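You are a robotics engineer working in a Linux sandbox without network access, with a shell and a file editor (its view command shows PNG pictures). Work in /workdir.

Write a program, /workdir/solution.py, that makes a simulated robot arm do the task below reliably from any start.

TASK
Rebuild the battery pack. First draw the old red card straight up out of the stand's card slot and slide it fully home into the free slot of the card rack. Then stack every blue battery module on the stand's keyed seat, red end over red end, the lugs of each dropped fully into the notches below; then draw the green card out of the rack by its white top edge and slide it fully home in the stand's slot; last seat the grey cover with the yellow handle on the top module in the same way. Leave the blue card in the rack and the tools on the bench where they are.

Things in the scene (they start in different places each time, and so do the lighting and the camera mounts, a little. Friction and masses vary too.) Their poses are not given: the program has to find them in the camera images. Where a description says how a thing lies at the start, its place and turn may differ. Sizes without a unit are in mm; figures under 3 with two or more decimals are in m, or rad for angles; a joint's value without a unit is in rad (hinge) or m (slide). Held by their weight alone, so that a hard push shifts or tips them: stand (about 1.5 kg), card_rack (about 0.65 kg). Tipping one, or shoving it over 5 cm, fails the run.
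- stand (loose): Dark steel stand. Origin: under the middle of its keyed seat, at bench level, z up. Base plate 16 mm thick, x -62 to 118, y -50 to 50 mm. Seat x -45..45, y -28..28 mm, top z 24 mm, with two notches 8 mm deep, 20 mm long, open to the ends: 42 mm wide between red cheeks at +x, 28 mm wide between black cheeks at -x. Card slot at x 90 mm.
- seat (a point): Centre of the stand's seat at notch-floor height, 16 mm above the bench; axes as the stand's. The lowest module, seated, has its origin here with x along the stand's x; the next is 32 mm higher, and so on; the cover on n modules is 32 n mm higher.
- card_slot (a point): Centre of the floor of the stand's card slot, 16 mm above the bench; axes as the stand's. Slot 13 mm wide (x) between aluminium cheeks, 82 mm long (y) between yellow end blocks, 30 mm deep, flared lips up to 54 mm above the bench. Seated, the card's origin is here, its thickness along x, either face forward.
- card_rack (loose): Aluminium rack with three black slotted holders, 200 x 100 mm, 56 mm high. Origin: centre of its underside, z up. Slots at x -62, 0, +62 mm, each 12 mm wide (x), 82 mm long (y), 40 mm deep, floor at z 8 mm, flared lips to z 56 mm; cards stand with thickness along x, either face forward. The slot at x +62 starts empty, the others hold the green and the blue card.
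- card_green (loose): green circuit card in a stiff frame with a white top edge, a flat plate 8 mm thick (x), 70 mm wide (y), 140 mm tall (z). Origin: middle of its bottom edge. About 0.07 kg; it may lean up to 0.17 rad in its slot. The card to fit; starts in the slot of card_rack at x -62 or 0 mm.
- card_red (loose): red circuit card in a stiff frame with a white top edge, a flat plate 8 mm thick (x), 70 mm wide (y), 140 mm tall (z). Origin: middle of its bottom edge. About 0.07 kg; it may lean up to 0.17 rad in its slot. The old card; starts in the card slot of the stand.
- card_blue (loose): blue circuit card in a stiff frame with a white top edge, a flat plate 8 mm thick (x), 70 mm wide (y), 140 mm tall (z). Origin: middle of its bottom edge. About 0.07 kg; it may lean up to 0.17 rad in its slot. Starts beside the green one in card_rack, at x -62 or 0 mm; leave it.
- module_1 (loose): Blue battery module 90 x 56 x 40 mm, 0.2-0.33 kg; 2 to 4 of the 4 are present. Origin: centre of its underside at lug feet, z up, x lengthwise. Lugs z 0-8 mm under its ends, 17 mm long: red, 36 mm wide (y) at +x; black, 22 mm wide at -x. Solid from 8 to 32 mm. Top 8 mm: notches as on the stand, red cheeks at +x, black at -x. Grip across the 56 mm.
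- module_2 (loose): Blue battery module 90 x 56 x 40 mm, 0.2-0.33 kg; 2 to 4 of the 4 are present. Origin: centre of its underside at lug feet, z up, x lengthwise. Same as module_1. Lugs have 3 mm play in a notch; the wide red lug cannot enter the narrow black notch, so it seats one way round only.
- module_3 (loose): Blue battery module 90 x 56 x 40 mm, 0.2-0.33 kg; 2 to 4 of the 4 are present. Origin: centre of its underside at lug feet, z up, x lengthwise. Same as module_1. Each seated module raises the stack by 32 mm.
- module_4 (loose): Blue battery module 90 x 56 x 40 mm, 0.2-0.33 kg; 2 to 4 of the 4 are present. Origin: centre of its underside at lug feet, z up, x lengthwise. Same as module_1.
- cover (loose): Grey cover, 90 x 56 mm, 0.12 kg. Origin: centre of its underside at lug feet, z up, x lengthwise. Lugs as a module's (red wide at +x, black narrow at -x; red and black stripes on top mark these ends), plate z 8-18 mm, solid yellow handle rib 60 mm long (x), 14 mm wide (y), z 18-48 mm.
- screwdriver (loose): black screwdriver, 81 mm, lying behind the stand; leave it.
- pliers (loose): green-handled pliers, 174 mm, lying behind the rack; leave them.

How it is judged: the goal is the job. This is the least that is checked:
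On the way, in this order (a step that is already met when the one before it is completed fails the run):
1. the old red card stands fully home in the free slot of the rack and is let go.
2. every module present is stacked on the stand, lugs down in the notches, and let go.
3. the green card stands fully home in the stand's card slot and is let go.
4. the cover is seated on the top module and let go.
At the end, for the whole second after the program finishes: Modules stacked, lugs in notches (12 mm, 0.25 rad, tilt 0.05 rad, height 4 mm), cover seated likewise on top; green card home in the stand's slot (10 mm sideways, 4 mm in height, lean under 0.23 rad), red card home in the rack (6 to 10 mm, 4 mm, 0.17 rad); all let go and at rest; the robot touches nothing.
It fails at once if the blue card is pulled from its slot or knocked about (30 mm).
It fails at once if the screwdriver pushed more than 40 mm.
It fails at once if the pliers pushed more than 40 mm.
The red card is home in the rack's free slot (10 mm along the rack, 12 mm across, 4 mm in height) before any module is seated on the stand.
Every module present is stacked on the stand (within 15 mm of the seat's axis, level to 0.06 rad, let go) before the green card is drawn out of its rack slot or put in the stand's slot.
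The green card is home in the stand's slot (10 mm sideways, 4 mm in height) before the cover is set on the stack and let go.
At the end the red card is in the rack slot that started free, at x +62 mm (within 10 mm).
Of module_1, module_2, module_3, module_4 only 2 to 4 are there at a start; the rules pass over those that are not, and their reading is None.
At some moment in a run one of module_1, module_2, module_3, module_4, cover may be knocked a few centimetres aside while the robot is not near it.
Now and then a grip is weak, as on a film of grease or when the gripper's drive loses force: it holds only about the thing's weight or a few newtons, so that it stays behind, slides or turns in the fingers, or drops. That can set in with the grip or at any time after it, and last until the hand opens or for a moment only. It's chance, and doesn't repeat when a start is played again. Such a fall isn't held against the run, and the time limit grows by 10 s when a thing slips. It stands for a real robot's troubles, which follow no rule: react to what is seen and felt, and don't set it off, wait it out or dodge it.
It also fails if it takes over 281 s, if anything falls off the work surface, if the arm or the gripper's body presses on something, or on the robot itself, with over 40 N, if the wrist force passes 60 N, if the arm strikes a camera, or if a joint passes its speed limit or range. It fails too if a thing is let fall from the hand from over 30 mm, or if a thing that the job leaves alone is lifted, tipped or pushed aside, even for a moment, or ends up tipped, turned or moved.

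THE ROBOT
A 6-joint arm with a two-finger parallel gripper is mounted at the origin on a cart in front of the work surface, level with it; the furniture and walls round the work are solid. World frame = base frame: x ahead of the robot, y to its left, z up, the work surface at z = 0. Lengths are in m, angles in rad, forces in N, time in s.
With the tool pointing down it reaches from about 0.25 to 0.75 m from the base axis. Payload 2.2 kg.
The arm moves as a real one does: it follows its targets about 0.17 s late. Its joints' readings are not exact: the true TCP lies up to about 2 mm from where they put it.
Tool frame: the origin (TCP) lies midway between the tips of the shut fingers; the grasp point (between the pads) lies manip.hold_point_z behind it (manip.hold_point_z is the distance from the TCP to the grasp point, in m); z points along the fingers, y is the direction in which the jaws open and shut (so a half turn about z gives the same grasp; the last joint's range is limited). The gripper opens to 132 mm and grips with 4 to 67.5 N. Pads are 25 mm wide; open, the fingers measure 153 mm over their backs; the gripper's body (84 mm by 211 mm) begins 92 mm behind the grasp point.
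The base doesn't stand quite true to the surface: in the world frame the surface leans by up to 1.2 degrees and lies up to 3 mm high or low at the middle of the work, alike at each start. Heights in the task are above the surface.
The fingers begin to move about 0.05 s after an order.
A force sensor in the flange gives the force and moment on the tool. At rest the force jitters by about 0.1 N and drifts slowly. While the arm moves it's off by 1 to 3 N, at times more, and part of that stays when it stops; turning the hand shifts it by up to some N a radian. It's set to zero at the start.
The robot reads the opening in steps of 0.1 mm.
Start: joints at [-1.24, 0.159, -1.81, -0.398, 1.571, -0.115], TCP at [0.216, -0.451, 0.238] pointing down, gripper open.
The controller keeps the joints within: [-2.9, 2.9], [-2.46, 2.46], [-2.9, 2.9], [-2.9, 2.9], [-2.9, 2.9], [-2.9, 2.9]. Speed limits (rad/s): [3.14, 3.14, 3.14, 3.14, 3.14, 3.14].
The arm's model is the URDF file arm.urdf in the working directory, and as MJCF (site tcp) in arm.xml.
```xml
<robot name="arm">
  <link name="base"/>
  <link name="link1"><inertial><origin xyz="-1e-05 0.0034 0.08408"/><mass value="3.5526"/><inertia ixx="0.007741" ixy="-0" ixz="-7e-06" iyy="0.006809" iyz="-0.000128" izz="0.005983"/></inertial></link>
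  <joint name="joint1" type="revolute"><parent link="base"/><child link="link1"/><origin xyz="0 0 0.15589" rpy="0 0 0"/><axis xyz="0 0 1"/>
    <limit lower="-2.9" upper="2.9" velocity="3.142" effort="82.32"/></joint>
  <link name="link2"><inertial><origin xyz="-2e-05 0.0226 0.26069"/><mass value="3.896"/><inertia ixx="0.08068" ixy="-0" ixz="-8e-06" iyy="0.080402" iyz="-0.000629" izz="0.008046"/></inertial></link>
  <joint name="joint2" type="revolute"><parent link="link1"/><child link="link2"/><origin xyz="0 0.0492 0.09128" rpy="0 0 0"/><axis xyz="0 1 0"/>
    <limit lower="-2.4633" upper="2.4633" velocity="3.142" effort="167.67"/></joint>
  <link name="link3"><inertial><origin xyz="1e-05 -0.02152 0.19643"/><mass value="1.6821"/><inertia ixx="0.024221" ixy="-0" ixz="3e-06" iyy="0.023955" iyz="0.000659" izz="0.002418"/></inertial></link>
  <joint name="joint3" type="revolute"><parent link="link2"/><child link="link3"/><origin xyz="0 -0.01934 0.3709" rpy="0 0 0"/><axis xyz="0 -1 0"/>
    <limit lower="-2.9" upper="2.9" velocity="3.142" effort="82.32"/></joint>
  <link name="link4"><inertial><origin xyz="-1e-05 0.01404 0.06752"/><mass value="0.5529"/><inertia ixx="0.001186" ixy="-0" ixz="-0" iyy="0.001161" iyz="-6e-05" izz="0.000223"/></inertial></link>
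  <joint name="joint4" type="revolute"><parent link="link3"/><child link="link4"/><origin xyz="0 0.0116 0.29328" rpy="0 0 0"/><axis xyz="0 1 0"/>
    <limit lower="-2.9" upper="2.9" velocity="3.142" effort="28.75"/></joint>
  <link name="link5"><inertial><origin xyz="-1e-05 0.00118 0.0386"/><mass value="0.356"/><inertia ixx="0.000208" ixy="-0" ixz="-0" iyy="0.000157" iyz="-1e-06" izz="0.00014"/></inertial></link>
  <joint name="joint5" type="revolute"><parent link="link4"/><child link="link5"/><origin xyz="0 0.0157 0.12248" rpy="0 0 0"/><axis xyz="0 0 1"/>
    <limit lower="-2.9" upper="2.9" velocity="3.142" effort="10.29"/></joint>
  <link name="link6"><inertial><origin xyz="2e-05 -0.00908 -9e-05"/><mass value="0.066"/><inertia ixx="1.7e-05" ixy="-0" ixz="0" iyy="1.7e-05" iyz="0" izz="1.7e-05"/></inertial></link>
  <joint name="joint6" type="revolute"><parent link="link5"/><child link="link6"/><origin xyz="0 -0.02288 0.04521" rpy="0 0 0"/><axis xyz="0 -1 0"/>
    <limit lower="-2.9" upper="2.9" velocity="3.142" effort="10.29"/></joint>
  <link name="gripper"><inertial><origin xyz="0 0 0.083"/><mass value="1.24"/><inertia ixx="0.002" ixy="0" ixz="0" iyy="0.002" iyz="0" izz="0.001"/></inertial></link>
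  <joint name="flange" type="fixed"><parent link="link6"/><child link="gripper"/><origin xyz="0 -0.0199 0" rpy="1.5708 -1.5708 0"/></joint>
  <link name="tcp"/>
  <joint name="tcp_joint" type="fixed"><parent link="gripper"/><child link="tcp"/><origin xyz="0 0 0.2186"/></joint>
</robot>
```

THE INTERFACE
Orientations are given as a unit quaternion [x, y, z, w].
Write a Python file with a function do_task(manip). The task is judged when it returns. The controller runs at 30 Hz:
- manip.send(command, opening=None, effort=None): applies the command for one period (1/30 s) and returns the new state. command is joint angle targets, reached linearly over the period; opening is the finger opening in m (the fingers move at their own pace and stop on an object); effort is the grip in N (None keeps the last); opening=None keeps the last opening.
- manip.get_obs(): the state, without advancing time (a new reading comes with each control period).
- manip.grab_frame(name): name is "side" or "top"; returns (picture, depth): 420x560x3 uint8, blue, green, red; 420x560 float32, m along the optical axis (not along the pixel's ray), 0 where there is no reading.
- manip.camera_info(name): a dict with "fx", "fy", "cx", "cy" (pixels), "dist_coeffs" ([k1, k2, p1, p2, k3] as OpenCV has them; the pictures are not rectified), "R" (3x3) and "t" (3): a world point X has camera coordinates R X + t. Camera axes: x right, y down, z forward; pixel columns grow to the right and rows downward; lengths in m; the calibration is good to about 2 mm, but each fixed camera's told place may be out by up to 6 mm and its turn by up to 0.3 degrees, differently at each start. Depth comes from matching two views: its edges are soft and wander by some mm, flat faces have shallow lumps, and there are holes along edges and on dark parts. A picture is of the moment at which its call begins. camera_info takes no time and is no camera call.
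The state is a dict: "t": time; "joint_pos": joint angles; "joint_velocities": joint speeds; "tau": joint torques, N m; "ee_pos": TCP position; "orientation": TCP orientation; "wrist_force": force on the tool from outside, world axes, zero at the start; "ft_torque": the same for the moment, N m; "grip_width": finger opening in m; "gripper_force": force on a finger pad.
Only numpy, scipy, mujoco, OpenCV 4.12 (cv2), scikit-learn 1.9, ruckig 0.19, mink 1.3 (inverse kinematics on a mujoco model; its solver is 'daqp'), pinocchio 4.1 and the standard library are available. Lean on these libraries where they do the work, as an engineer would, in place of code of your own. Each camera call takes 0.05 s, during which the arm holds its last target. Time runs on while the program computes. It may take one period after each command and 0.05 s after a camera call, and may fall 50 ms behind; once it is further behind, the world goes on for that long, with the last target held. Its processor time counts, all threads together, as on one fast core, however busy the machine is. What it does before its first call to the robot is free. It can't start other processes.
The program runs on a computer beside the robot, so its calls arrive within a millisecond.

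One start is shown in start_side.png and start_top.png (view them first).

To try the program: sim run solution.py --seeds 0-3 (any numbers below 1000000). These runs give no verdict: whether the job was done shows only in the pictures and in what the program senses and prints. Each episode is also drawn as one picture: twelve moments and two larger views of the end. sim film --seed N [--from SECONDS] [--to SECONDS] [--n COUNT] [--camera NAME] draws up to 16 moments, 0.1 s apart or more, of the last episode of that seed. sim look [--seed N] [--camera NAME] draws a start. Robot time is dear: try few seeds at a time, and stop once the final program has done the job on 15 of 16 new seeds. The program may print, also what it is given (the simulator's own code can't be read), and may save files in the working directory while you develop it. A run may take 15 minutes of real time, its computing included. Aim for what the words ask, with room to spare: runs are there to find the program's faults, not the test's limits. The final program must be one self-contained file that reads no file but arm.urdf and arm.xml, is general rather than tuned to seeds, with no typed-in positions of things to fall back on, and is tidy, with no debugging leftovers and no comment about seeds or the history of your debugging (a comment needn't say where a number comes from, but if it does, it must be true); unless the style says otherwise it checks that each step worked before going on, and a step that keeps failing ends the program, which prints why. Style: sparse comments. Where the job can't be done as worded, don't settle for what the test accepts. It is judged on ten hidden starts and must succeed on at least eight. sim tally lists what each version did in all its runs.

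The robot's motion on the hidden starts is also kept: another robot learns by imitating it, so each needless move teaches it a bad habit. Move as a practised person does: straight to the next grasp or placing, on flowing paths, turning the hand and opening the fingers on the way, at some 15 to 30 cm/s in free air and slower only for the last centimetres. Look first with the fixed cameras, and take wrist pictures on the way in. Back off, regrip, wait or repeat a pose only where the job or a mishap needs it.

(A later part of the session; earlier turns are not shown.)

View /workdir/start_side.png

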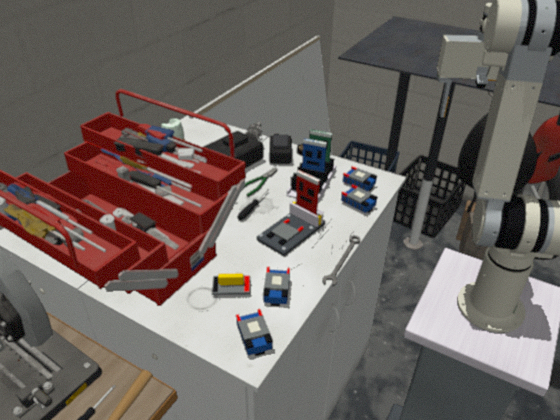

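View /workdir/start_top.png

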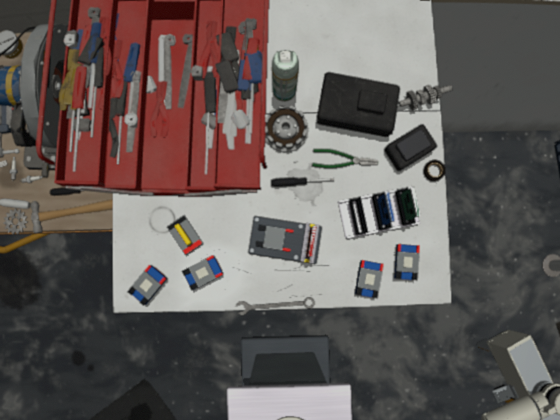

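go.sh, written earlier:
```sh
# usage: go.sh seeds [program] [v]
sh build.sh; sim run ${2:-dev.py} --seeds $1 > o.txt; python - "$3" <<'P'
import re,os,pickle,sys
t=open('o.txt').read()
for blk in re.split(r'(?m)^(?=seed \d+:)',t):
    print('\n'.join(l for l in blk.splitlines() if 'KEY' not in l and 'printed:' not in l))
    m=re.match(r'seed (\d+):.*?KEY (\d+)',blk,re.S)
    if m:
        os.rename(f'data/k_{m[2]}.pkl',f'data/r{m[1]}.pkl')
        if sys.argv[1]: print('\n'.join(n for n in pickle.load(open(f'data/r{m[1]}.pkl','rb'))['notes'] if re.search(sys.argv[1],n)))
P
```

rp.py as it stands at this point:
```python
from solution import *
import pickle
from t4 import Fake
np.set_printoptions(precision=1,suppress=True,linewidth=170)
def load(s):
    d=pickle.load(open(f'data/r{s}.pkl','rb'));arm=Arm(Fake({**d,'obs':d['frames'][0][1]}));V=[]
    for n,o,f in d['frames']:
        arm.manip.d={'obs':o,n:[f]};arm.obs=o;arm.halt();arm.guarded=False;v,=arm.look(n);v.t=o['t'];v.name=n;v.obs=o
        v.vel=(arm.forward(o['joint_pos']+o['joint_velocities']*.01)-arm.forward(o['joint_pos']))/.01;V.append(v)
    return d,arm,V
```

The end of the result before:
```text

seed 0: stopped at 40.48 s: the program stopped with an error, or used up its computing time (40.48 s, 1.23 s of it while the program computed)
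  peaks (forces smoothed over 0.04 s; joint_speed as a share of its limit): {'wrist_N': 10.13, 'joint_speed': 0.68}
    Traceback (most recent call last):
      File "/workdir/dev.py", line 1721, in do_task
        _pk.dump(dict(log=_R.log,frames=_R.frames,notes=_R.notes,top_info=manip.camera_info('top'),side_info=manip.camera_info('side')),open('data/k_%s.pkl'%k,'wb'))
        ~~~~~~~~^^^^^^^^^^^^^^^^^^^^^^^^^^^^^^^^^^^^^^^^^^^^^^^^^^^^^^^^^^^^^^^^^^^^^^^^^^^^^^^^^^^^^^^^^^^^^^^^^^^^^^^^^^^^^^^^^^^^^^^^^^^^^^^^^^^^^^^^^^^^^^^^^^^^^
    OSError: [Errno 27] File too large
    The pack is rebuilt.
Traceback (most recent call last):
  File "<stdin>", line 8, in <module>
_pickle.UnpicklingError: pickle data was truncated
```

```bash
cd /workdir; cat o.txt | grep -v '^ *[~^]*$' | cut -c1-220; wc -l src/*.py solution.py; ls -la data | head -40; df -h . | tail -1
```

```text
seed 0: stopped at 40.48 s: the program stopped with an error, or used up its computing time (40.48 s, 1.23 s of it while the program computed)
  peaks (forces smoothed over 0.04 s; joint_speed as a share of its limit): {'wrist_N': 10.13, 'joint_speed': 0.68}
  printed:
    Traceback (most recent call last):
      File "/workdir/dev.py", line 1721, in do_task
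        _pk.dump(dict(log=_R.log,frames=_R.frames,notes=_R.notes,top_info=manip.camera_info('top'),side_info=manip.camera_info('side')),open('data/k_%s.pkl'%k,'wb'))
    OSError: [Errno 27] File too large
    The pack is rebuilt.
    KEY 358814
seed 1: stopped at 36.82 s: the program stopped with an error, or used up its computing time (36.82 s, 0.95 s of it while the program computed)
  peaks (forces smoothed over 0.04 s; joint_speed as a share of its limit): {'wrist_N': 14.5, 'joint_speed': 0.68}
  printed:
    Traceback (most recent call last):
      File "/workdir/dev.py", line 1721, in do_task
        _pk.dump(dict(log=_R.log,frames=_R.frames,notes=_R.notes,top_info=manip.camera_info('top'),side_info=manip.camera_info('side')),open('data/k_%s.pkl'%k,'wb'))
    OSError: [Errno 27] File too large
    The pack is rebuilt.
    KEY 868790
seed 2: stopped at 34.84 s: the program stopped with an error, or used up its computing time (34.84 s, 0.97 s of it while the program computed)
  peaks (forces smoothed over 0.04 s; joint_speed as a share of its limit): {'wrist_N': 8.62, 'joint_speed': 0.53}
  printed:
    Traceback (most recent call last):
      File "/workdir/dev.py", line 1721, in do_task
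        _pk.dump(dict(log=_R.log,frames=_R.frames,notes=_R.notes,top_info=manip.camera_info('top'),side_info=manip.camera_info('side')),open('data/k_%s.pkl'%k,'wb'))
    OSError: [Errno 27] File too large
    The pack is rebuilt.
    KEY 167243
seed 3: stopped at 33.46 s: the program stopped with an error, or used up its computing time (33.46 s, 2.38 s of it while the program computed)
  peaks (forces smoothed over 0.04 s; joint_speed as a share of its limit): {'wrist_N': 9.15, 'joint_speed': 0.68}
  printed:
    Traceback (most recent call last):
      File "/workdir/dev.py", line 1721, in do_task
        _pk.dump(dict(log=_R.log,frames=_R.frames,notes=_R.notes,top_info=manip.camera_info('top'),side_info=manip.camera_info('side')),open('data/k_%s.pkl'%k,'wb'))
    OSError: [Errno 27] File too large
    The pack is rebuilt.
    KEY 629816
seed 0 drawn, picture: /workdir/pics/film_28_0.png
seed 1 drawn, picture: /workdir/pics/film_28_1.png
seed 2 drawn, picture: /workdir/pics/film_28_2.png
seed 3 drawn, picture: /workdir/pics/film_28_3.png
4 run
   179 src/a_geom.py
   227 src/b_vision.py
   532 src/c_scene.py
    42 src/c_tmp.py
   212 src/d_arm.py
   548 src/e_job.py
    23 src/z_dev.py
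  1698 solution.py
  3461 total
total 493952
drwxr-xr-x 2 agent agent     4096 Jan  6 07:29 .
drwxr-xr-x 5 agent agent     4096 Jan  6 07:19 ..
-rw-r--r-- 1 agent agent  1413886 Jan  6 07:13 c3.pkl
-rw-r--r-- 1 agent agent  1414048 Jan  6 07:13 c4.pkl
-rw-r--r-- 1 agent agent 23267733 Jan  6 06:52 hand.pkl
-rw-r--r-- 1 agent agent 67108864 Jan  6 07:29 k_167243.pkl
-rw-r--r-- 1 agent agent 67108864 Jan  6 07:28 k_629816.pkl
-rw-r--r-- 1 agent agent 67108864 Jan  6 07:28 k_868790.pkl
-rw-r--r-- 1 agent agent 67108864 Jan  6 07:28 r0.pkl
-rw-r--r-- 1 agent agent 53101409 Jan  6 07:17 r1.pkl
-rw-r--r-- 1 agent agent    25262 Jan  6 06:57 res.pkl
-rw-r--r-- 1 agent agent 13173408 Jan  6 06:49 s0.pkl
-rw-r--r-- 1 agent agent 13173408 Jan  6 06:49 s1.pkl
-rw-r--r-- 1 agent agent 13173408 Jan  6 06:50 s10.pkl
-rw-r--r-- 1 agent agent 13173408 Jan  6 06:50 s11.pkl
-rw-r--r-- 1 agent agent 13173408 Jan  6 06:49 s2.pkl
-rw-r--r-- 1 agent agent 13173408 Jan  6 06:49 s3.pkl
-rw-r--r-- 1 agent agent 13173408 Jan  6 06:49 s4.pkl
-rw-r--r-- 1 agent agent 13173408 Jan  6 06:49 s5.pkl
-rw-r--r-- 1 agent agent 13173408 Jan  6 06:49 s6.pkl
-rw-r--r-- 1 agent agent 13173408 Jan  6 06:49 s7.pkl
-rw-r--r-- 1 agent agent 13173408 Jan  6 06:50 s8.pkl
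-rw-r--r-- 1 agent agent 13173408 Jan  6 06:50 s9.pkl
/dev/vda        252G  3.0G   79G   4% /
```

```bash
cd /workdir; rm data/k_* data/r0.pkl data/c3.pkl data/c4.pkl; python - <<'E'
s=open('src/z_dev.py').read()
s=s.replace("frames=_R.frames,","frames=[(n,o,[cv2.imencode('.png',f[0])[1],cv2.imencode('.png',(f[1]*1e4).clip(0,65535).astype(np.uint16))[1]]) for n,o,f in _R.frames[:90]],")
open('src/z_dev.py','w').write(s)
s=open('rp.py').read()
s=s.replace("    d=pickle.load(open(f'data/r{s}.pkl','rb'));","    d=pickle.load(open(f'data/r{s}.pkl','rb'))\n    d['frames']=[(n,o,(cv2.imdecode(f[0],-1),(cv2.imdecode(f[1],-1)/1e4).astype(np.float32))) for n,o,f in d['frames']];")
open('rp.py','w').write(s)
E
sh go.sh 4-7 dev.py '^\S+ (plan|verify|touch|inhand|refind)'
```

View /workdir/pics/film_28_0.png

```text

seed 4: ran (54.79 s, 1.49 s of it while the program computed)
  peaks (forces smoothed over 0.04 s; joint_speed as a share of its limit): {'wrist_N': 25.22, 'joint_speed': 0.58}
    14.4 s: the hand ran into something
    15.0 s: the hand ran into something
    15.7 s: the hand ran into something
    16.4 s: the hand ran into something
    17.0 s: the hand ran into something
    17.7 s: the hand ran into something
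    18.4 s: the hand ran into something
    19.0 s: the hand ran into something
    19.7 s: the hand ran into something
    20.4 s: the hand ran into something
    21.0 s: the hand ran into something
    21.7 s: the hand ran into something
    22.4 s: the hand ran into something
    23.0 s: the hand ran into something
    23.7 s: the hand ran into something
    24.4 s: the hand ran into something
    25.0 s: the hand ran into something
    25.7 s: the hand ran into something
    26.4 s: the hand ran into something
    27.0 s: the hand ran into something
    27.7 s: the hand ran into something
    28.4 s: the hand ran into something
    29.0 s: the hand ran into something
    29.7 s: the hand ran into something
    30.4 s: the hand ran into something
    31.1 s: the hand ran into something
    The pack is rebuilt.
0.12 plan red card 8 0 32 [ 504.   -38.6  130.5 -347.5  -12.5   -6.3] False
2.74 verify red card [-0.1  0.1  0. ] [-0.   0.1 -0.3] 0.79 True [1.0, 0.76]
4.74 inhand [0.  1.1 3. ] [ 0.8 -0.  -0. ] 0.88 0.90
6.61 touch red card -0.44 [-0.5 -0.2  4. ] [13.1  3.1  0.8] [-0.1 -0.4 -0.4]
6.72 plan module 56 0 80 [  445.4  -225.7     9.8 -1275.7    -7.1    10.8] False
7.67 verify module [1.1 0.3 0. ] [ 0.  -0.   1.1] 0.87 False [1.0]
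7.88 verify red card [0.5 0.  0. ] [-0.  -1.3 -0.8] 0.88 False [0.69]
7.94 verify rack [-0.6 -1.9 -0. ] [-0.  -0.   0.3] 0.93 False [0.61]
10.06 inhand [0.8 0.  0.9] [-0.  -1.6 -0. ] 0.76 0.80
11.43 touch module 0.29 [-0.4 -1.1  3. ] [-14.3   2.3  -0.4] [-0.4  1.1  0.3]
11.54 plan module 56 0 80 [  426.7   171.2     8.7 -1395.5    -6.     12.3] False
12.53 verify module [ 0.1 -0.1  0. ] [-0.   0.  -0.2] 0.95 True [0.71]
12.62 verify module [2.2 0.1 0. ] [-0.   0.  -0.4] 0.86 False [0.39, 0.91]
12.76 verify stand [-0.2  0.4  0. ] [ 0.  -0.  -0.2] 0.84 False [0.44, 0.52]
31.84 inhand [-0.2  0.   0.2] [-0.   3.4 -0. ] 0.85 0.87
33.21 touch module -0.37 [-0.2 -0.8  2.2] [-5.   2.4  1.6] [-0.1  0.2 -0.4]
33.33 plan module 56 0 80 [  387.9  -367.9    10.  -1753.7    -1.3    13.9] False
35.11 verify module [-0.2  0.1  0. ] [ 0.  -0.  -0.6] 0.96 True [0.68]
35.14 verify module [-0.3 -0.   0. ] [-0.   0.  -0.2] 0.98 True [1.0]
35.24 verify stand [0.1 0.  0. ] [-0. -0. -0.] 0.93 True [0.6]
37.92 inhand [-0.7  0.   1.4] [ 0.  -0.3 -0. ] 0.80 0.84
39.26 touch module 0.43 [-0.9 -0.3  2.3] [-11.1   5.6  -0.1] [-0.1  0.3  0.4]
39.38 plan green card 8 0 32 [ 572.9 -298.1  125.5 -216.6  -14.3   11.3] False
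40.83 verify green card [ 1.8 -0.5  0. ] [ 0.  -1.4  0.2] 0.89 True [0.7, 0.39]
40.89 verify module [0.8 0.1 0. ] [ 0.  -0.   0.3] 0.98 True [1.0]
40.99 verify stand [0.1 0.  0. ] [ 0. -0. -0.] 0.93 True [0.57]
43.76 inhand [0.  2.6 0.6] [ 1.2  0.  -0. ] 0.68 0.67
45.26 touch green card 0.54 [ 0.1 -2.4  4.8] [-43.1  -0.5  -0. ] [-0.1  0.6  0.5]
45.38 plan cover 14 0 38 [ 410.9  363.1   17.6 -346.6  -14.5    1. ] False
47.12 verify cover [0.1 0.2 0. ] [-0.   0.   0.2] 0.94 False [0.39, 1.0]
47.16 verify green card [0.3 0.3 0. ] [-0.   0.1 -0.2] 0.90 True [1.0]
47.23 verify stand [0.1 0.  0. ] [ 0. -0.  0.] 0.93 False [0.46]
49.58 inhand [0.6 0.  2.2] [-0.  -0.9 -0. ] 0.84 0.89
51.01 touch cover -0.84 [-0.5  0.2  3. ] [-24.1  -2.6   1.6] [-0.1  0.3 -0.8]
52.73 verify stand [0.3 0.2 0. ] [-0.  -0.   0.1] 0.77 False [0.45, 0.47]
52.73 verify rack [ 1.5  0.1 -0. ] [ 0.   0.  -0.4] 0.97 True [0.69]
52.73 verify cover [ 0.1 -1.3 -0. ] [ 0.   0.  -1.1] 0.98 True [1.0]
52.73 verify red card [0.4 1.1 0. ] [-0.  -0.5 -1.1] 0.80 True [0.72, 0.62]
52.73 verify green card [0.3 0.6 0. ] [-0.   0.  -0.6] 0.83 True [1.0, 0.68]
52.73 verify blue card [ 2.1 -0.2  0. ] [ 0.  -1.5  0.4] 0.89 True [0.7, 0.51]
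seed 5: ran (36.03 s, 2.58 s of it while the program computed)
  peaks (forces smoothed over 0.04 s; joint_speed as a share of its limit): {'wrist_N': 11.37, 'joint_speed': 0.6}
    The pack is rebuilt.
0.12 plan red card 8 0 32 [ 468.6 -112.1  132.  -172.8  -13.5  -11.8] False
2.56 verify red card [0.1 0.5 0. ] [ 0.   0.  -0.3] 0.83 True [1.0, 0.77]
4.66 inhand [-0.   3.4  1.9] [ 1.8 -0.   0. ] 0.86 0.89
6.53 touch red card -0.22 [-0.  -1.4  3.8] [15.1 -5.8 -4.5] [-0.2 -0.5 -0.2]
6.64 plan module 56 0 80 [  417.   -236.2     9.4 -1450.4    -4.9    12.1] False
7.69 verify module [-0.3  0.2  0. ] [0.  0.  2.4] 0.90 False [1.0]
7.89 verify red card [-0.6 -0.8  0. ] [ 0.   0.6 -0.5] 0.84 False [0.7]
7.96 verify rack [-1.2 -2.7  0. ] [-0.   0.   0.8] 0.90 False [0.63]
9.94 inhand [ 0.4  0.  -1.5] [ 0.  10.4 -0. ] 0.70 0.84
11.44 touch module 2.89 [-0.8 -0.4  2.1] [-21.2  17.5   7.1] [-0.   0.7  2.9]
13.03 verify stand [-0.1  0.2  0. ] [-0.  -0.  -0.2] 0.62 True [1.0]
13.03 verify rack [0.5 0.2 0. ] [-0.  -0.  -0.1] 0.87 True [0.51]
13.03 verify cover [-0.  0.  0.] [-0. -0. -0.] 0.98 True [1.0]
13.03 verify module [-0.   0.1 -0. ] [ 0.  -0.  -0.2] 0.95 True [1.0]
13.03 verify red card [-1.4 -0.3  0. ] [0.  1.7 0.1] 0.81 True [0.72, 0.69]
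13.03 verify green card [ 0.8 -0.3  0. ] [ 0.  -1.  -0.7] 0.88 True [0.69, 0.53]
13.03 verify blue card [ 1.8 -0.   0. ] [-0.  -1.5  0.1] 0.87 True [0.7, 0.49]
13.03 refind module True [(0.9, 0.09, [487.0, -25.0, 10.0]), (0.94, 0.0, [486.0, -21.0, 14.0]), (0.95, 0.01, [486.0, -21.0, 14.0]), (0.68, 0.01, [485.0, -21.0, 14.0])]
13.03 plan module 56 0 80 [ 458.9  293.8    8.6 -183.6  -13.4   -0.9] False
14.93 verify module [-0.8 -0.   0. ] [ 0.   0.  -1.2] 0.87 False [0.44, 1.0]
17.27 inhand [4.4 0.  6.4] [ -0.  -15.6  -0. ] 0.78 0.85
18.24 touch module 17.55 [ 1.7 -0.8  7.2] [-39.3 -26.   -5.2] [-0.9  1.  17.5]
19.79 verify stand [-0.  0.  0.] [ 0.   0.  -0.1] 0.87 True [0.61]
19.79 verify rack [ 0.5  0.2 -0. ] [ 0. -0. -0.] 0.87 True [0.51]
19.79 verify cover [-0. -0.  0.] [-0. -0. -0.] 0.98 True [1.0]
19.79 verify red card [0.9 0.8 0. ] [ 0.  -0.1 -0.4] 0.79 True [0.7, 0.68]
19.79 verify green card [0.1 0.1 0. ] [ 0.  -0.2 -0.2] 0.89 True [0.68, 0.53]
19.79 verify blue card [-0.5  0.1  0. ] [-0.   0.3 -0.1] 0.85 True [0.69, 0.48]
19.79 refind module True [(0.59, 0.07, [481.0, -16.0, 69.0]), (0.94, 0.03, [484.0, -16.0, 47.0]), (0.67, 0.06, [483.0, -16.0, 47.0])]
19.79 plan green card 8 0 32 [ 597.3 -291.   125.2 -288.2  -13.2   32.6] False
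21.78 verify green card [0.2 0.  0. ] [-0.  -0.2  0.1] 0.88 True [0.68, 0.45]
24.45 inhand [ 0.   0.8 -0.6] [ 0.9 -0.   0. ] 0.69 0.68
25.95 touch green card 0.29 [-0.7 -0.5  1.7] [-9.  10.3  0.6] [-0.   0.2  0.3]
26.07 plan cover 14 0 38 [  470.    139.8    19.3 -1527.6    -3.6    13.4] False
27.25 verify cover [ 0.1 -0.  -0. ] [-0. -0. -0.] 0.97 True [1.0]
27.32 verify green card [-1.1 -1.6  0. ] [-0.   0.5 -0.8] 0.78 True [0.97, 0.55]
27.38 verify stand [2.2 0.2 0. ] [ 0.  -0.   2.9] 0.55 False [0.42]
29.13 inhand [ 2.9  0.  -1.4] [-0.  -0.9  0. ] 0.83 0.87
30.10 touch cover 7.34 [ 0.7 -0.2  3.8] [-25.6   5.2   3.4] [-0.6  0.3  7.3]
31.07 touch cover 7.40 [ 1.4 -0.7  7.8] [-41.8  -4.3   4.3] [3.1 3.4 7.3]
32.43 touch cover 0.58 [ 0.8 -0.1  3. ] [-16.8 -15.1  -4.8] [-3.1  0.7  0.6]
33.98 verify stand [-2.4 -0.1  0. ] [-0.  -0.  -2.4] 0.65 False [0.42, 0.42]
33.98 verify rack [ 2.   0.3 -0. ] [ 0.  -0.  -1.7] 0.91 True [0.68]
33.98 verify cover [ 1.6 -2.6  0. ] [-0.   0.   2.4] 0.97 True [1.0]
33.98 verify red card [-0.2 -0.1  0. ] [ 0.  -0.2 -0.7] 0.74 True [0.73, 0.7]
33.98 verify green card [-0.5 -0.4  0. ] [-0.   0.3 -0.5] 0.81 True [1.0, 0.71]
33.98 verify blue card [-0.8  1.   0. ] [-0.   0.5 -0.3] 0.87 True [0.69, 0.68]
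seed 6: ran (56.46 s, 1.84 s of it while the program computed)
  peaks (forces smoothed over 0.04 s; joint_speed as a share of its limit): {'wrist_N': 44.47, 'joint_speed': 0.62}
    14.6 s: the grip is weak
    23.7 s: the hand ran into something
    24.4 s: the hand ran into something
    25.1 s: the hand ran into something
    25.7 s: the hand ran into something
    26.4 s: the hand ran into something
    27.1 s: the hand ran into something
    27.7 s: the hand ran into something
    28.4 s: the hand ran into something
    29.1 s: the hand ran into something
    29.7 s: the hand ran into something
    30.4 s: the hand ran into something
    31.1 s: the hand ran into something
    31.7 s: the hand ran into something
    32.4 s: the hand ran into something
    33.0 s: the hand ran into something
    33.8 s: the hand ran into something
    The pack is rebuilt.
0.12 plan red card 8 0 32 [ 527.1  -25.2  132.4 -107.9  -17.5   -9.8] False
3.05 verify red card [0.8 0.2 0. ] [-0.  -0.6 -0.2] 0.78 True [1.0, 0.76]
5.18 inhand [0.  0.4 1.6] [-0.8  0.   0. ] 0.90 0.91
7.08 touch red card -0.85 [-0.3  0.1  3.9] [13.6  1.3  0.7] [-0.1 -0.4 -0.9]
7.20 plan module 56 0 80 [ 429.4 -110.9   10.1  861.4 -270.6  -15.9] False
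8.32 verify module [1.3 0.4 0. ] [-0.  -0.   0.4] 0.91 True [0.52]
8.48 verify red card [-4.4  2.2  0.1] [-0.   3.2 -0.8] 0.83 True [0.72, 0.68]
8.58 verify rack [-0.4 -0.3  0. ] [-0.   0.   0.2] 0.94 False [0.39, 0.51]
10.33 inhand [-1.6 -0.  -0. ] [ 0.  -0.6  0. ] 0.88 0.87
12.07 touch module -0.24 [ 0.3 -0.3  2.2] [ 6.2 13.8  3.4] [ 0.2  0.2 -0.2]
12.18 plan module 56 0 80 [490.5 259.8   9.7 563.6 249.  -12.8] False
13.33 verify module [ 0.1  0.1 -0. ] [-0.   0.   0.3] 0.96 True [0.99]
13.40 verify module [-0.1 -1.3  0. ] [-0.   0.   3.8] 0.92 True [0.68]
13.50 verify stand [ 0.1 -0.1  0. ] [ 0.  -0.   0.1] 0.85 False [0.49, 0.49]
14.90 plan module 56 2 80 [493.9 262.7  27.3 564.1 249.  -12.5] False
15.10 verify module [ 0.3 -1.7  0. ] [ 0.  -0.   1.8] 0.84 False [0.51]
17.55 inhand [ 0.3  0.  -1.3] [0.  0.9 0. ] 0.89 0.88
18.58 touch module 6.86 [2.6 0.  5.2] [-66.2  27.5  16.3] [-1.3  0.4  6.9]
19.55 touch module 6.74 [2.3 0.5 2.2] [-41.2   5.9   8.2] [3.  1.5 6.7]
20.88 touch module 0.52 [1.6 0.8 3.6] [-46.1   9.    1. ] [-3.1  1.1  0.5]
21.00 plan module 56 2 80 [  382.9   211.3    25.9 -1560.5    -3.5    17.2] False
21.12 verify module [ 2.  -0.2  0. ] [-0.  -0.  -1.3] -0.20 True [1.0]
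21.38 refind module False [(0.94, 0.02, [475.0, 432.0, -3.0]), (-0.01, 0.19, [465.0, 361.0, -1.0])]
21.95 verify module [-0.1 -0.  -0. ] [-0.  0.  0.] 0.96 True [1.0]
21.98 verify module [2.8 0.4 0. ] [ 0.  -0.   3.2] 0.90 False [0.73]
22.12 verify stand [ 0.  -0.3  0. ] [0.  0.  0.3] 0.82 False [0.41, 0.32]
34.63 inhand [ 1.4  0.  -1.9] [-0.  -1.8  0. ] 0.87 0.87
35.87 touch module 1.76 [ 1.3 -0.2  2.7] [-2.2  2.1  0.5] [0.  0.5 1.8]
35.98 plan module 56 0 80 [475.  432.4   9.  -11.7 -17.1  -3. ] False
37.38 verify module [ 0.1  0.2 -0. ] [-0.   0.   0.5] 0.97 True [0.64]
37.50 verify module [-0.9  0.1  0. ] [-0.   0.  -0.5] 0.98 True [1.0]
37.57 verify stand [-0.  -0.2  0. ] [-0.   0.   0.1] 0.91 True [0.54]
40.08 inhand [4.7 0.  3.7] [  0.  -12.9  -0. ] 0.82 0.88
41.52 touch module -0.74 [1.6 1.2 1.8] [-15.1  -9.8   2.1] [-0.   0.3 -0.7]
41.63 plan green card 8 0 32 [ 625.7 -247.6  126.8 -132.4  -17.6   31. ] False
43.02 verify green card [1.4 0.1 0. ] [ 0.  -1.1  0.1] 0.81 True [0.67, 0.32]
43.08 verify module [-0.3  0.2  0. ] [-0.  0. -0.] 0.97 True [1.0]
43.18 verify stand [-0.3 -0.4 -0. ] [-0.   0.   0.2] 0.87 True [0.52]
45.65 inhand [-0.   0.5 -1.5] [ 0.6  0.  -0. ] 0.76 0.75
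47.32 touch green card 0.66 [ 0.  -0.9  3.5] [-27.5   9.9  -0.6] [0.  0.7 0.6]
47.43 plan cover 14 0 38 [ 422.3 -253.9   20.2 1361.2   -0.6  -17.2] False
48.62 verify cover [-0.1 -0.   0. ] [-0.   0.   0.2] 0.97 True [0.86]
48.68 verify green card [-0.1 -0.1  0. ] [ 0.   0.  -0.3] 0.83 True [1.0, 0.55]
48.82 verify stand [ 0.  -0.4  0. ] [-0.  -0.   0.3] 0.79 False [0.42, 0.42]
51.20 inhand [ 2.1  0.  -1.5] [-0.  -1.9  0. ] 0.90 0.90
52.57 touch cover -0.26 [0.7 0.1 2.4] [-8.3  5.   1.6] [ 0.   0.2 -0.3]
54.28 verify stand [ 0.1 -0.3 -0. ] [-0.   0.   0.3] 0.79 False [0.41, 0.42]
54.28 verify rack [ 5.2  0.1 -0. ] [-0.   0.   0.5] 0.96 True [0.7]
54.28 verify cover [ 0.6 -1.2  0. ] [ 0.   0.  -0.3] 0.97 True [1.0]
54.28 verify red card [-1.8 -0.4  0. ] [-0.   1.   0.5] 0.83 True [0.65, 0.67]
54.28 verify green card [-0.2 -0.4  0. ] [ 0.   0.2 -0.2] 0.82 True [1.0, 0.48]
54.28 verify blue card [ 1.6 -0.3  0. ] [ 0.  -2.1 -0.3] 0.82 True [0.7, 0.66]
seed 7: ran (70.73 s, 4.08 s of it while the program computed)
  peaks (forces smoothed over 0.04 s; joint_speed as a share of its limit): {'wrist_N': 38.4, 'joint_speed': 0.73}
    60.1 s: the red card will not go into its slot
    64.4 s: the red card will not go into its slot
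    68.7 s: the red card will not go into its slot
    Stopped: the red card could not be placed
seed 4 drawn, picture: /workdir/pics/film_32_4.png
seed 5 drawn, picture: /workdir/pics/film_32_5.png
seed 6 drawn, picture: /workdir/pics/film_32_6.png
seed 7 drawn, picture: /workdir/pics/film_32_7.png
4 run
0.12 plan red card 8 0 32 [ 465.5  -58.9  130.7 -210.2  -15.    18. ] False
2.59 verify red card [-0.1 -1.4  0. ] [-0.   0.4  0.7] 0.71 True [0.78, 0.76]
4.56 inhand [0.  2.2 1.8] [ 0.4  0.  -0. ] 0.78 0.86
7.66 touch red card 1.36 [ 0.4 -0.5  2.1] [10.5 -3.9  0.1] [-0.   0.   1.4]
9.34 verify stand [ 0.1  0.  -0. ] [ 0.  -0.   0.1] 0.92 True [1.0]
9.34 verify rack [ 0.3 -0.   0. ] [0.  0.  0.4] 0.80 True [0.66]
9.34 verify cover [-0. -0.  0.] [-0. -0. -0.] 0.97 True [1.0]
9.34 verify module [0. 0. 0.] [0. 0. 0.] 0.97 True [1.0]
9.34 verify module [ 0.  -0.1  0. ] [0.  0.  0.2] 0.96 True [1.0]
9.34 verify module [0.  0.1 0. ] [-0.   0.   0.1] 0.96 True [1.0]
9.34 verify module [0.  0.2 0. ] [ 0. -0. -0.] 0.95 True [1.0]
9.34 verify green card [ 3.7 -1.   0.1] [ 0.  -3.2  0.4] 0.87 True [0.7, 0.34]
9.34 verify blue card [ 5.8 -0.5  0.1] [ 0.  -4.1  0.3] 0.38 True [0.71, 0.68]
9.34 refind red card True [(0.72, 0.07, [597.0, -127.0, 7.0]), (0.72, 0.07, [597.0, -127.0, 7.0]), (0.72, 0.07, [597.0, -127.0, 7.0])]
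9.34 refind blue card True [(0.76, 0.08, [604.0, -187.0, 8.0]), (0.77, 0.09, [604.0, -187.0, 8.0]), (0.51, 0.16, [613.0, -184.0, 23.0]), (0.65, 3.07, [602.0, -197.0, 145.0])]
9.34 plan module 56 0 80 [ 469.2 -189.9    9.9 1358.4 -260.2  -15.7] False
11.03 verify module [ 0.1 -0.   0. ] [-0.  -0.   0.4] 0.95 True [0.98]
13.14 inhand [-2.3  0.  -1. ] [0.  2.4 0. ] 0.85 0.83
14.44 touch module 0.67 [-0.3 -0.8  2.8] [-4.7 14.8  3. ] [-0.1  0.3  0.7]
14.56 plan module 56 0 80 [505.9 211.5   8.6  16.6 -14.3  -5.2] False
15.57 verify module [ 0.  -0.1 -0. ] [-0.  -0.   0.1] 0.97 True [1.0]
15.61 verify module [1.5 1.  0. ] [ 0. -0. -0.] 0.87 False [0.49]
15.78 verify stand [ 0.4  0.6 -0. ] [ 0.  -0.  -0.3] 0.81 False [0.4, 0.51]
17.59 inhand [0.1 0.  2.4] [ 0.  4. -0.] 0.78 0.87
19.09 touch module 3.39 [ 2.4 -1.   3.5] [-18.1   4.6   1.8] [-0.   0.3  3.4]
20.64 verify stand [ 0.2  0.  -0. ] [-0. -0. -0.] 0.91 True [0.62]
20.64 verify rack [-0.8 -0.5 -0. ] [0. 0. 0.] 0.92 False [0.4, 0.56]
20.64 verify cover [-0. -0.  0.] [ 0.  0. -0.] 0.97 True [1.0]
20.64 verify module [-0.   0.1  0. ] [ 0.  -0.   0.1] 0.96 True [1.0]
20.64 verify module [ 0.   0.2 -0. ] [-0.  0. -0.] 0.95 True [1.0]
20.64 verify red card [-0.1  0.4  0. ] [-0.   0.5 -0. ] 0.72 True [0.66, 0.84]
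20.64 verify green card [0.5 0.3 0. ] [ 0.  -0.7  0.1] 0.86 True [0.68, 0.33]
20.64 verify blue card [-0.3 -0.1  0. ] [-0.  -0.  -0.1] 0.76 True [0.68, 0.34]
20.64 refind module True [(0.05, 0.02, [468.0, -38.0, -2.0]), (0.93, 0.03, [484.0, 32.0, 47.0]), (0.94, 0.01, [485.0, 31.0, 46.0]), (0.66, 0.02, [485.0, 31.0, 46.0])]
20.64 plan module 56 0 80 [ 456.2  347.8    7.6 2335.5   13.2   -7.3] False
22.57 verify module [ 0.   0.2 -0. ] [ 0.  -0.   0.2] 0.96 True [0.67]
25.23 inhand [ 1.3  0.  -1.1] [ 0.   6.3 -0. ] 0.67 0.78
26.86 touch module 0.81 [-1.4 -1.   2.2] [-22.3  25.5   1. ] [-0.1  0.1  0.8]
28.38 verify stand [ 0.2 -0.   0. ] [-0.  0. -0.] 0.91 True [0.59]
28.38 verify rack [-0.6 -0.4 -0. ] [-0.   0.   0.1] 0.88 False [0.4, 0.55]
28.38 verify cover [-0. -0.  0.] [-0. -0. -0.] 0.97 True [1.0]
28.38 verify module [ 0.   0.2 -0. ] [ 0.  0. -0.] 0.95 True [1.0]
28.38 verify red card [-0.1  0.6  0. ] [-0.   0.5 -0.8] 0.72 True [0.66, 0.84]
28.38 verify green card [0.5 0.4 0. ] [ 0.  -0.7  0.1] 0.86 True [0.68, 0.33]
28.38 verify blue card [-0.5 -0.1  0.1] [0.1 0.  1. ] 0.79 True [0.68, 0.34]
28.38 refind module True [(0.94, 0.02, [484.0, 36.0, 79.0]), (0.94, 0.02, [484.0, 36.0, 79.0]), (0.66, 0.01, [483.0, 35.0, 78.0])]
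28.38 plan module 56 0 80 [ 436.8 -347.8   10.5  229.3  -13.    -7.1] False
30.28 verify module [0.5 0.  0. ] [-0.   0.   0.1] 0.86 False [0.28, 0.42]
33.17 inhand [-1.6  0.   0.4] [-0.   3.8  0. ] 0.74 0.77
33.90 touch module 7.97 [ 1.2 -1.9  4.1] [-25.9  -0.1   3.7] [0.4 0.9 8. ]
34.83 touch module 7.47 [ 0.3 -1.9  4.8] [-20.   21.9   1. ] [1.6 1.8 7.4]
35.77 touch module 9.43 [ 0.6 -2.2  2.6] [-36.6 -13.9  -2.3] [-2.7  1.9  9.4]
36.70 touch module 9.01 [-0.6 -1.   2.5] [-12.8   7.9  -0. ] [-1.3  5.6  8.9]
37.90 touch module 7.93 [-0.1 -2.3  6.4] [-59.  -12.6  -6.1] [ 0.2 -2.2  8. ]
39.38 verify stand [ 0.2 -0.1  0. ] [-0.  0.  0.] 0.89 True [0.55]
39.38 verify rack [-0.2 -0.   0. ] [0.  0.  0.2] 0.78 False [0.39, 0.46]
39.38 verify cover [-0. -0. -0.] [-0.  -0.  -0.1] 0.97 True [1.0]
39.38 verify red card [-0.6  0.1  0. ] [-0.   0.8 -0.1] 0.67 True [0.66, 0.81]
39.38 verify green card [0.5 0.5 0. ] [ 0.  -0.6  0.1] 0.86 True [0.68, 0.33]
39.38 verify blue card [-0.5 -0.1  0. ] [0.1 0.  1. ] 0.79 True [0.68, 0.34]
39.38 refind module True [(0.92, 0.06, [479.0, 38.0, 112.0]), (0.94, 0.02, [479.0, 37.0, 110.0]), (0.66, 0.05, [479.0, 38.0, 111.0])]
39.38 plan green card 8 0 32 [ 608.2 -258.5  125.6   90.2  -13.7   51.7] False
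41.42 verify green card [0.7 0.4 0. ] [-0.  -0.6  0.2] 0.85 True [0.65, 0.33]
44.32 inhand [0.  1.  2.1] [-1.6  0.   0. ] 0.63 0.66
45.78 touch green card 0.33 [-1.  -0.9  2.1] [-20.5   3.    0.7] [-0.   0.3  0.3]
45.90 plan cover 14 0 38 [ 399.7  223.1   17.7 1318.5    0.3  -14.6] False
47.32 verify cover [-0.1 -0.2  0. ] [-0.  0.  2.] 0.92 False [0.5, 1.0]
47.35 verify green card [ 1.7 -0.5  0. ] [-0.  -1.7 -0.1] 0.85 True [1.0]
47.48 verify stand [ 0.1  0.1 -0. ] [ 0.  -0.   0.1] 0.74 False [0.34, 0.44]
49.47 inhand [ 2.4  0.  -1.6] [-0.  -1.4 -0. ] 0.89 0.92
50.83 touch cover -0.40 [ 0.8 -0.6  2.3] [ -7.6 -11.3  -0.7] [-0.   0.3 -0.4]
52.35 verify stand [ 0.3  0.  -0. ] [-0.   0.   0.1] 0.73 False [0.35, 0.44]
52.35 verify rack [5.1 0.4 0. ] [ 0.  -0.  -0.9] 0.95 True [0.56]
52.35 verify cover [-1.  -1.5  0. ] [ 0.   0.  -0.2] 0.98 True [1.0]
52.35 verify red card [-1.5  0.1  0. ] [-0.   1.4 -0.7] 0.74 True [0.66, 0.65]
52.35 verify green card [-0.4  0.6  0. ] [ 0.   0.2 -0.6] 0.84 True [0.74, 0.47]
52.35 verify blue card [ 1.6  0.4 -0.2] [-0.1 -0.  -0.6] 0.75 True [0.67, 0.34]
52.35 plan red card 8 0 32 [ 596.1 -129.4  124.6   64.5  -12.2   83.6] False
53.77 verify red card [-0.8 -0.  -0.1] [ 0.1  0.  -0.9] 0.71 True [0.66, 0.67]
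56.27 inhand [0.  2.3 2.5] [3.5 0.  0. ] 0.79 0.78
57.47 touch red card 47.45 [0.7 0.3 4.1] [ 19.5 -24.2  -0.6] [-0.1 -0.2 47.4]
58.60 touch red card 46.93 [ 3.2  8.7 34.6] [ 246.4 -100.4   -0.9] [-1.  -5.6 46.9]
58.63 touch red card 46.89 [ 3.4  8.9 36.9] [ 251.7 -108.8   -0.2] [-1.2 -6.1 46.8]
58.67 touch red card 46.88 [ 3.3  9.  37.3] [ 250.9 -113.2    0.1] [-1.3 -6.6 46.8]
60.07 touch red card 46.91 [ 3.3  8.9 36.1] [ 242.2 -106.1   -0.1] [-1.8 -7.9 46.8]
60.10 touch red card 46.88 [ 3.5  9.1 38.2] [ 248.4 -112.6   -0.7] [-1.9 -8.3 46.8]
60.13 touch red card 46.88 [ 3.6  9.1 38.7] [ 248.6 -119.4    0.2] [-2.1 -8.8 46.8]
60.43 inhand [ 0.  -6.3  1.7] [-5.  0.  0.] 0.80 0.90
61.70 touch red card 48.98 [0.7 0.2 4.6] [ 32.1 -13.7  -0.1] [-0.2 -0.5 49. ]
62.87 touch red card 48.19 [ 4.1  7.8 34.9] [ 178.5 -154.6    9.4] [-1.8 -5.8 48.1]
62.90 touch red card 48.15 [ 4.   7.6 37.1] [ 173.6 -155.1    8.8] [-2.  -6.3 48.1]
62.93 touch red card 48.13 [ 3.7  7.3 36.9] [ 165.2 -148.2    7.5] [-2.2 -6.7 48. ]
64.33 touch red card 48.13 [ 2.6  7.8 34.7] [182.3 -95.1   5. ] [-6.1 -6.9 48. ]
64.37 touch red card 48.10 [ 2.8  8.4 37.9] [ 193.2 -104.5    6.6] [-6.5 -7.3 48. ]
64.40 touch red card 48.09 [ 2.5  8.  37.5] [ 186.9 -111.     6.8] [-6.7 -7.7 48. ]
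64.70 inhand [-0.  -6.7  0.8] [-5.2  0.   0. ] 0.79 0.90
65.90 touch red card 49.42 [0.5 1.2 4.2] [ 28.2 -12.9   1.2] [-0.2 -0.5 49.4]
67.10 touch red card 48.51 [ 4.8  8.2 34.9] [ 130.5 -164.5   18. ] [-1.9 -6.3 48.4]
67.13 touch red card 48.48 [ 4.8  9.3 37.6] [ 148.1 -170.1   19.1] [-2.1 -6.7 48.4]
67.17 touch red card 48.46 [ 4.8  8.8 37. ] [ 135.2 -163.2   16. ] [-2.2 -7.2 48.4]
68.60 touch red card 48.46 [ 2.3  8.5 34.9] [138.6 -89.8   7.6] [-6.1 -7.1 48.3]
68.63 touch red card 48.42 [ 2.8  8.6 37.4] [ 136.1 -100.4    9. ] [-6.3 -7.6 48.3]
68.67 touch red card 48.44 [ 3.2  9.  38. ] [ 147.  -108.7   11.1] [-6.5 -8.  48.3]
```

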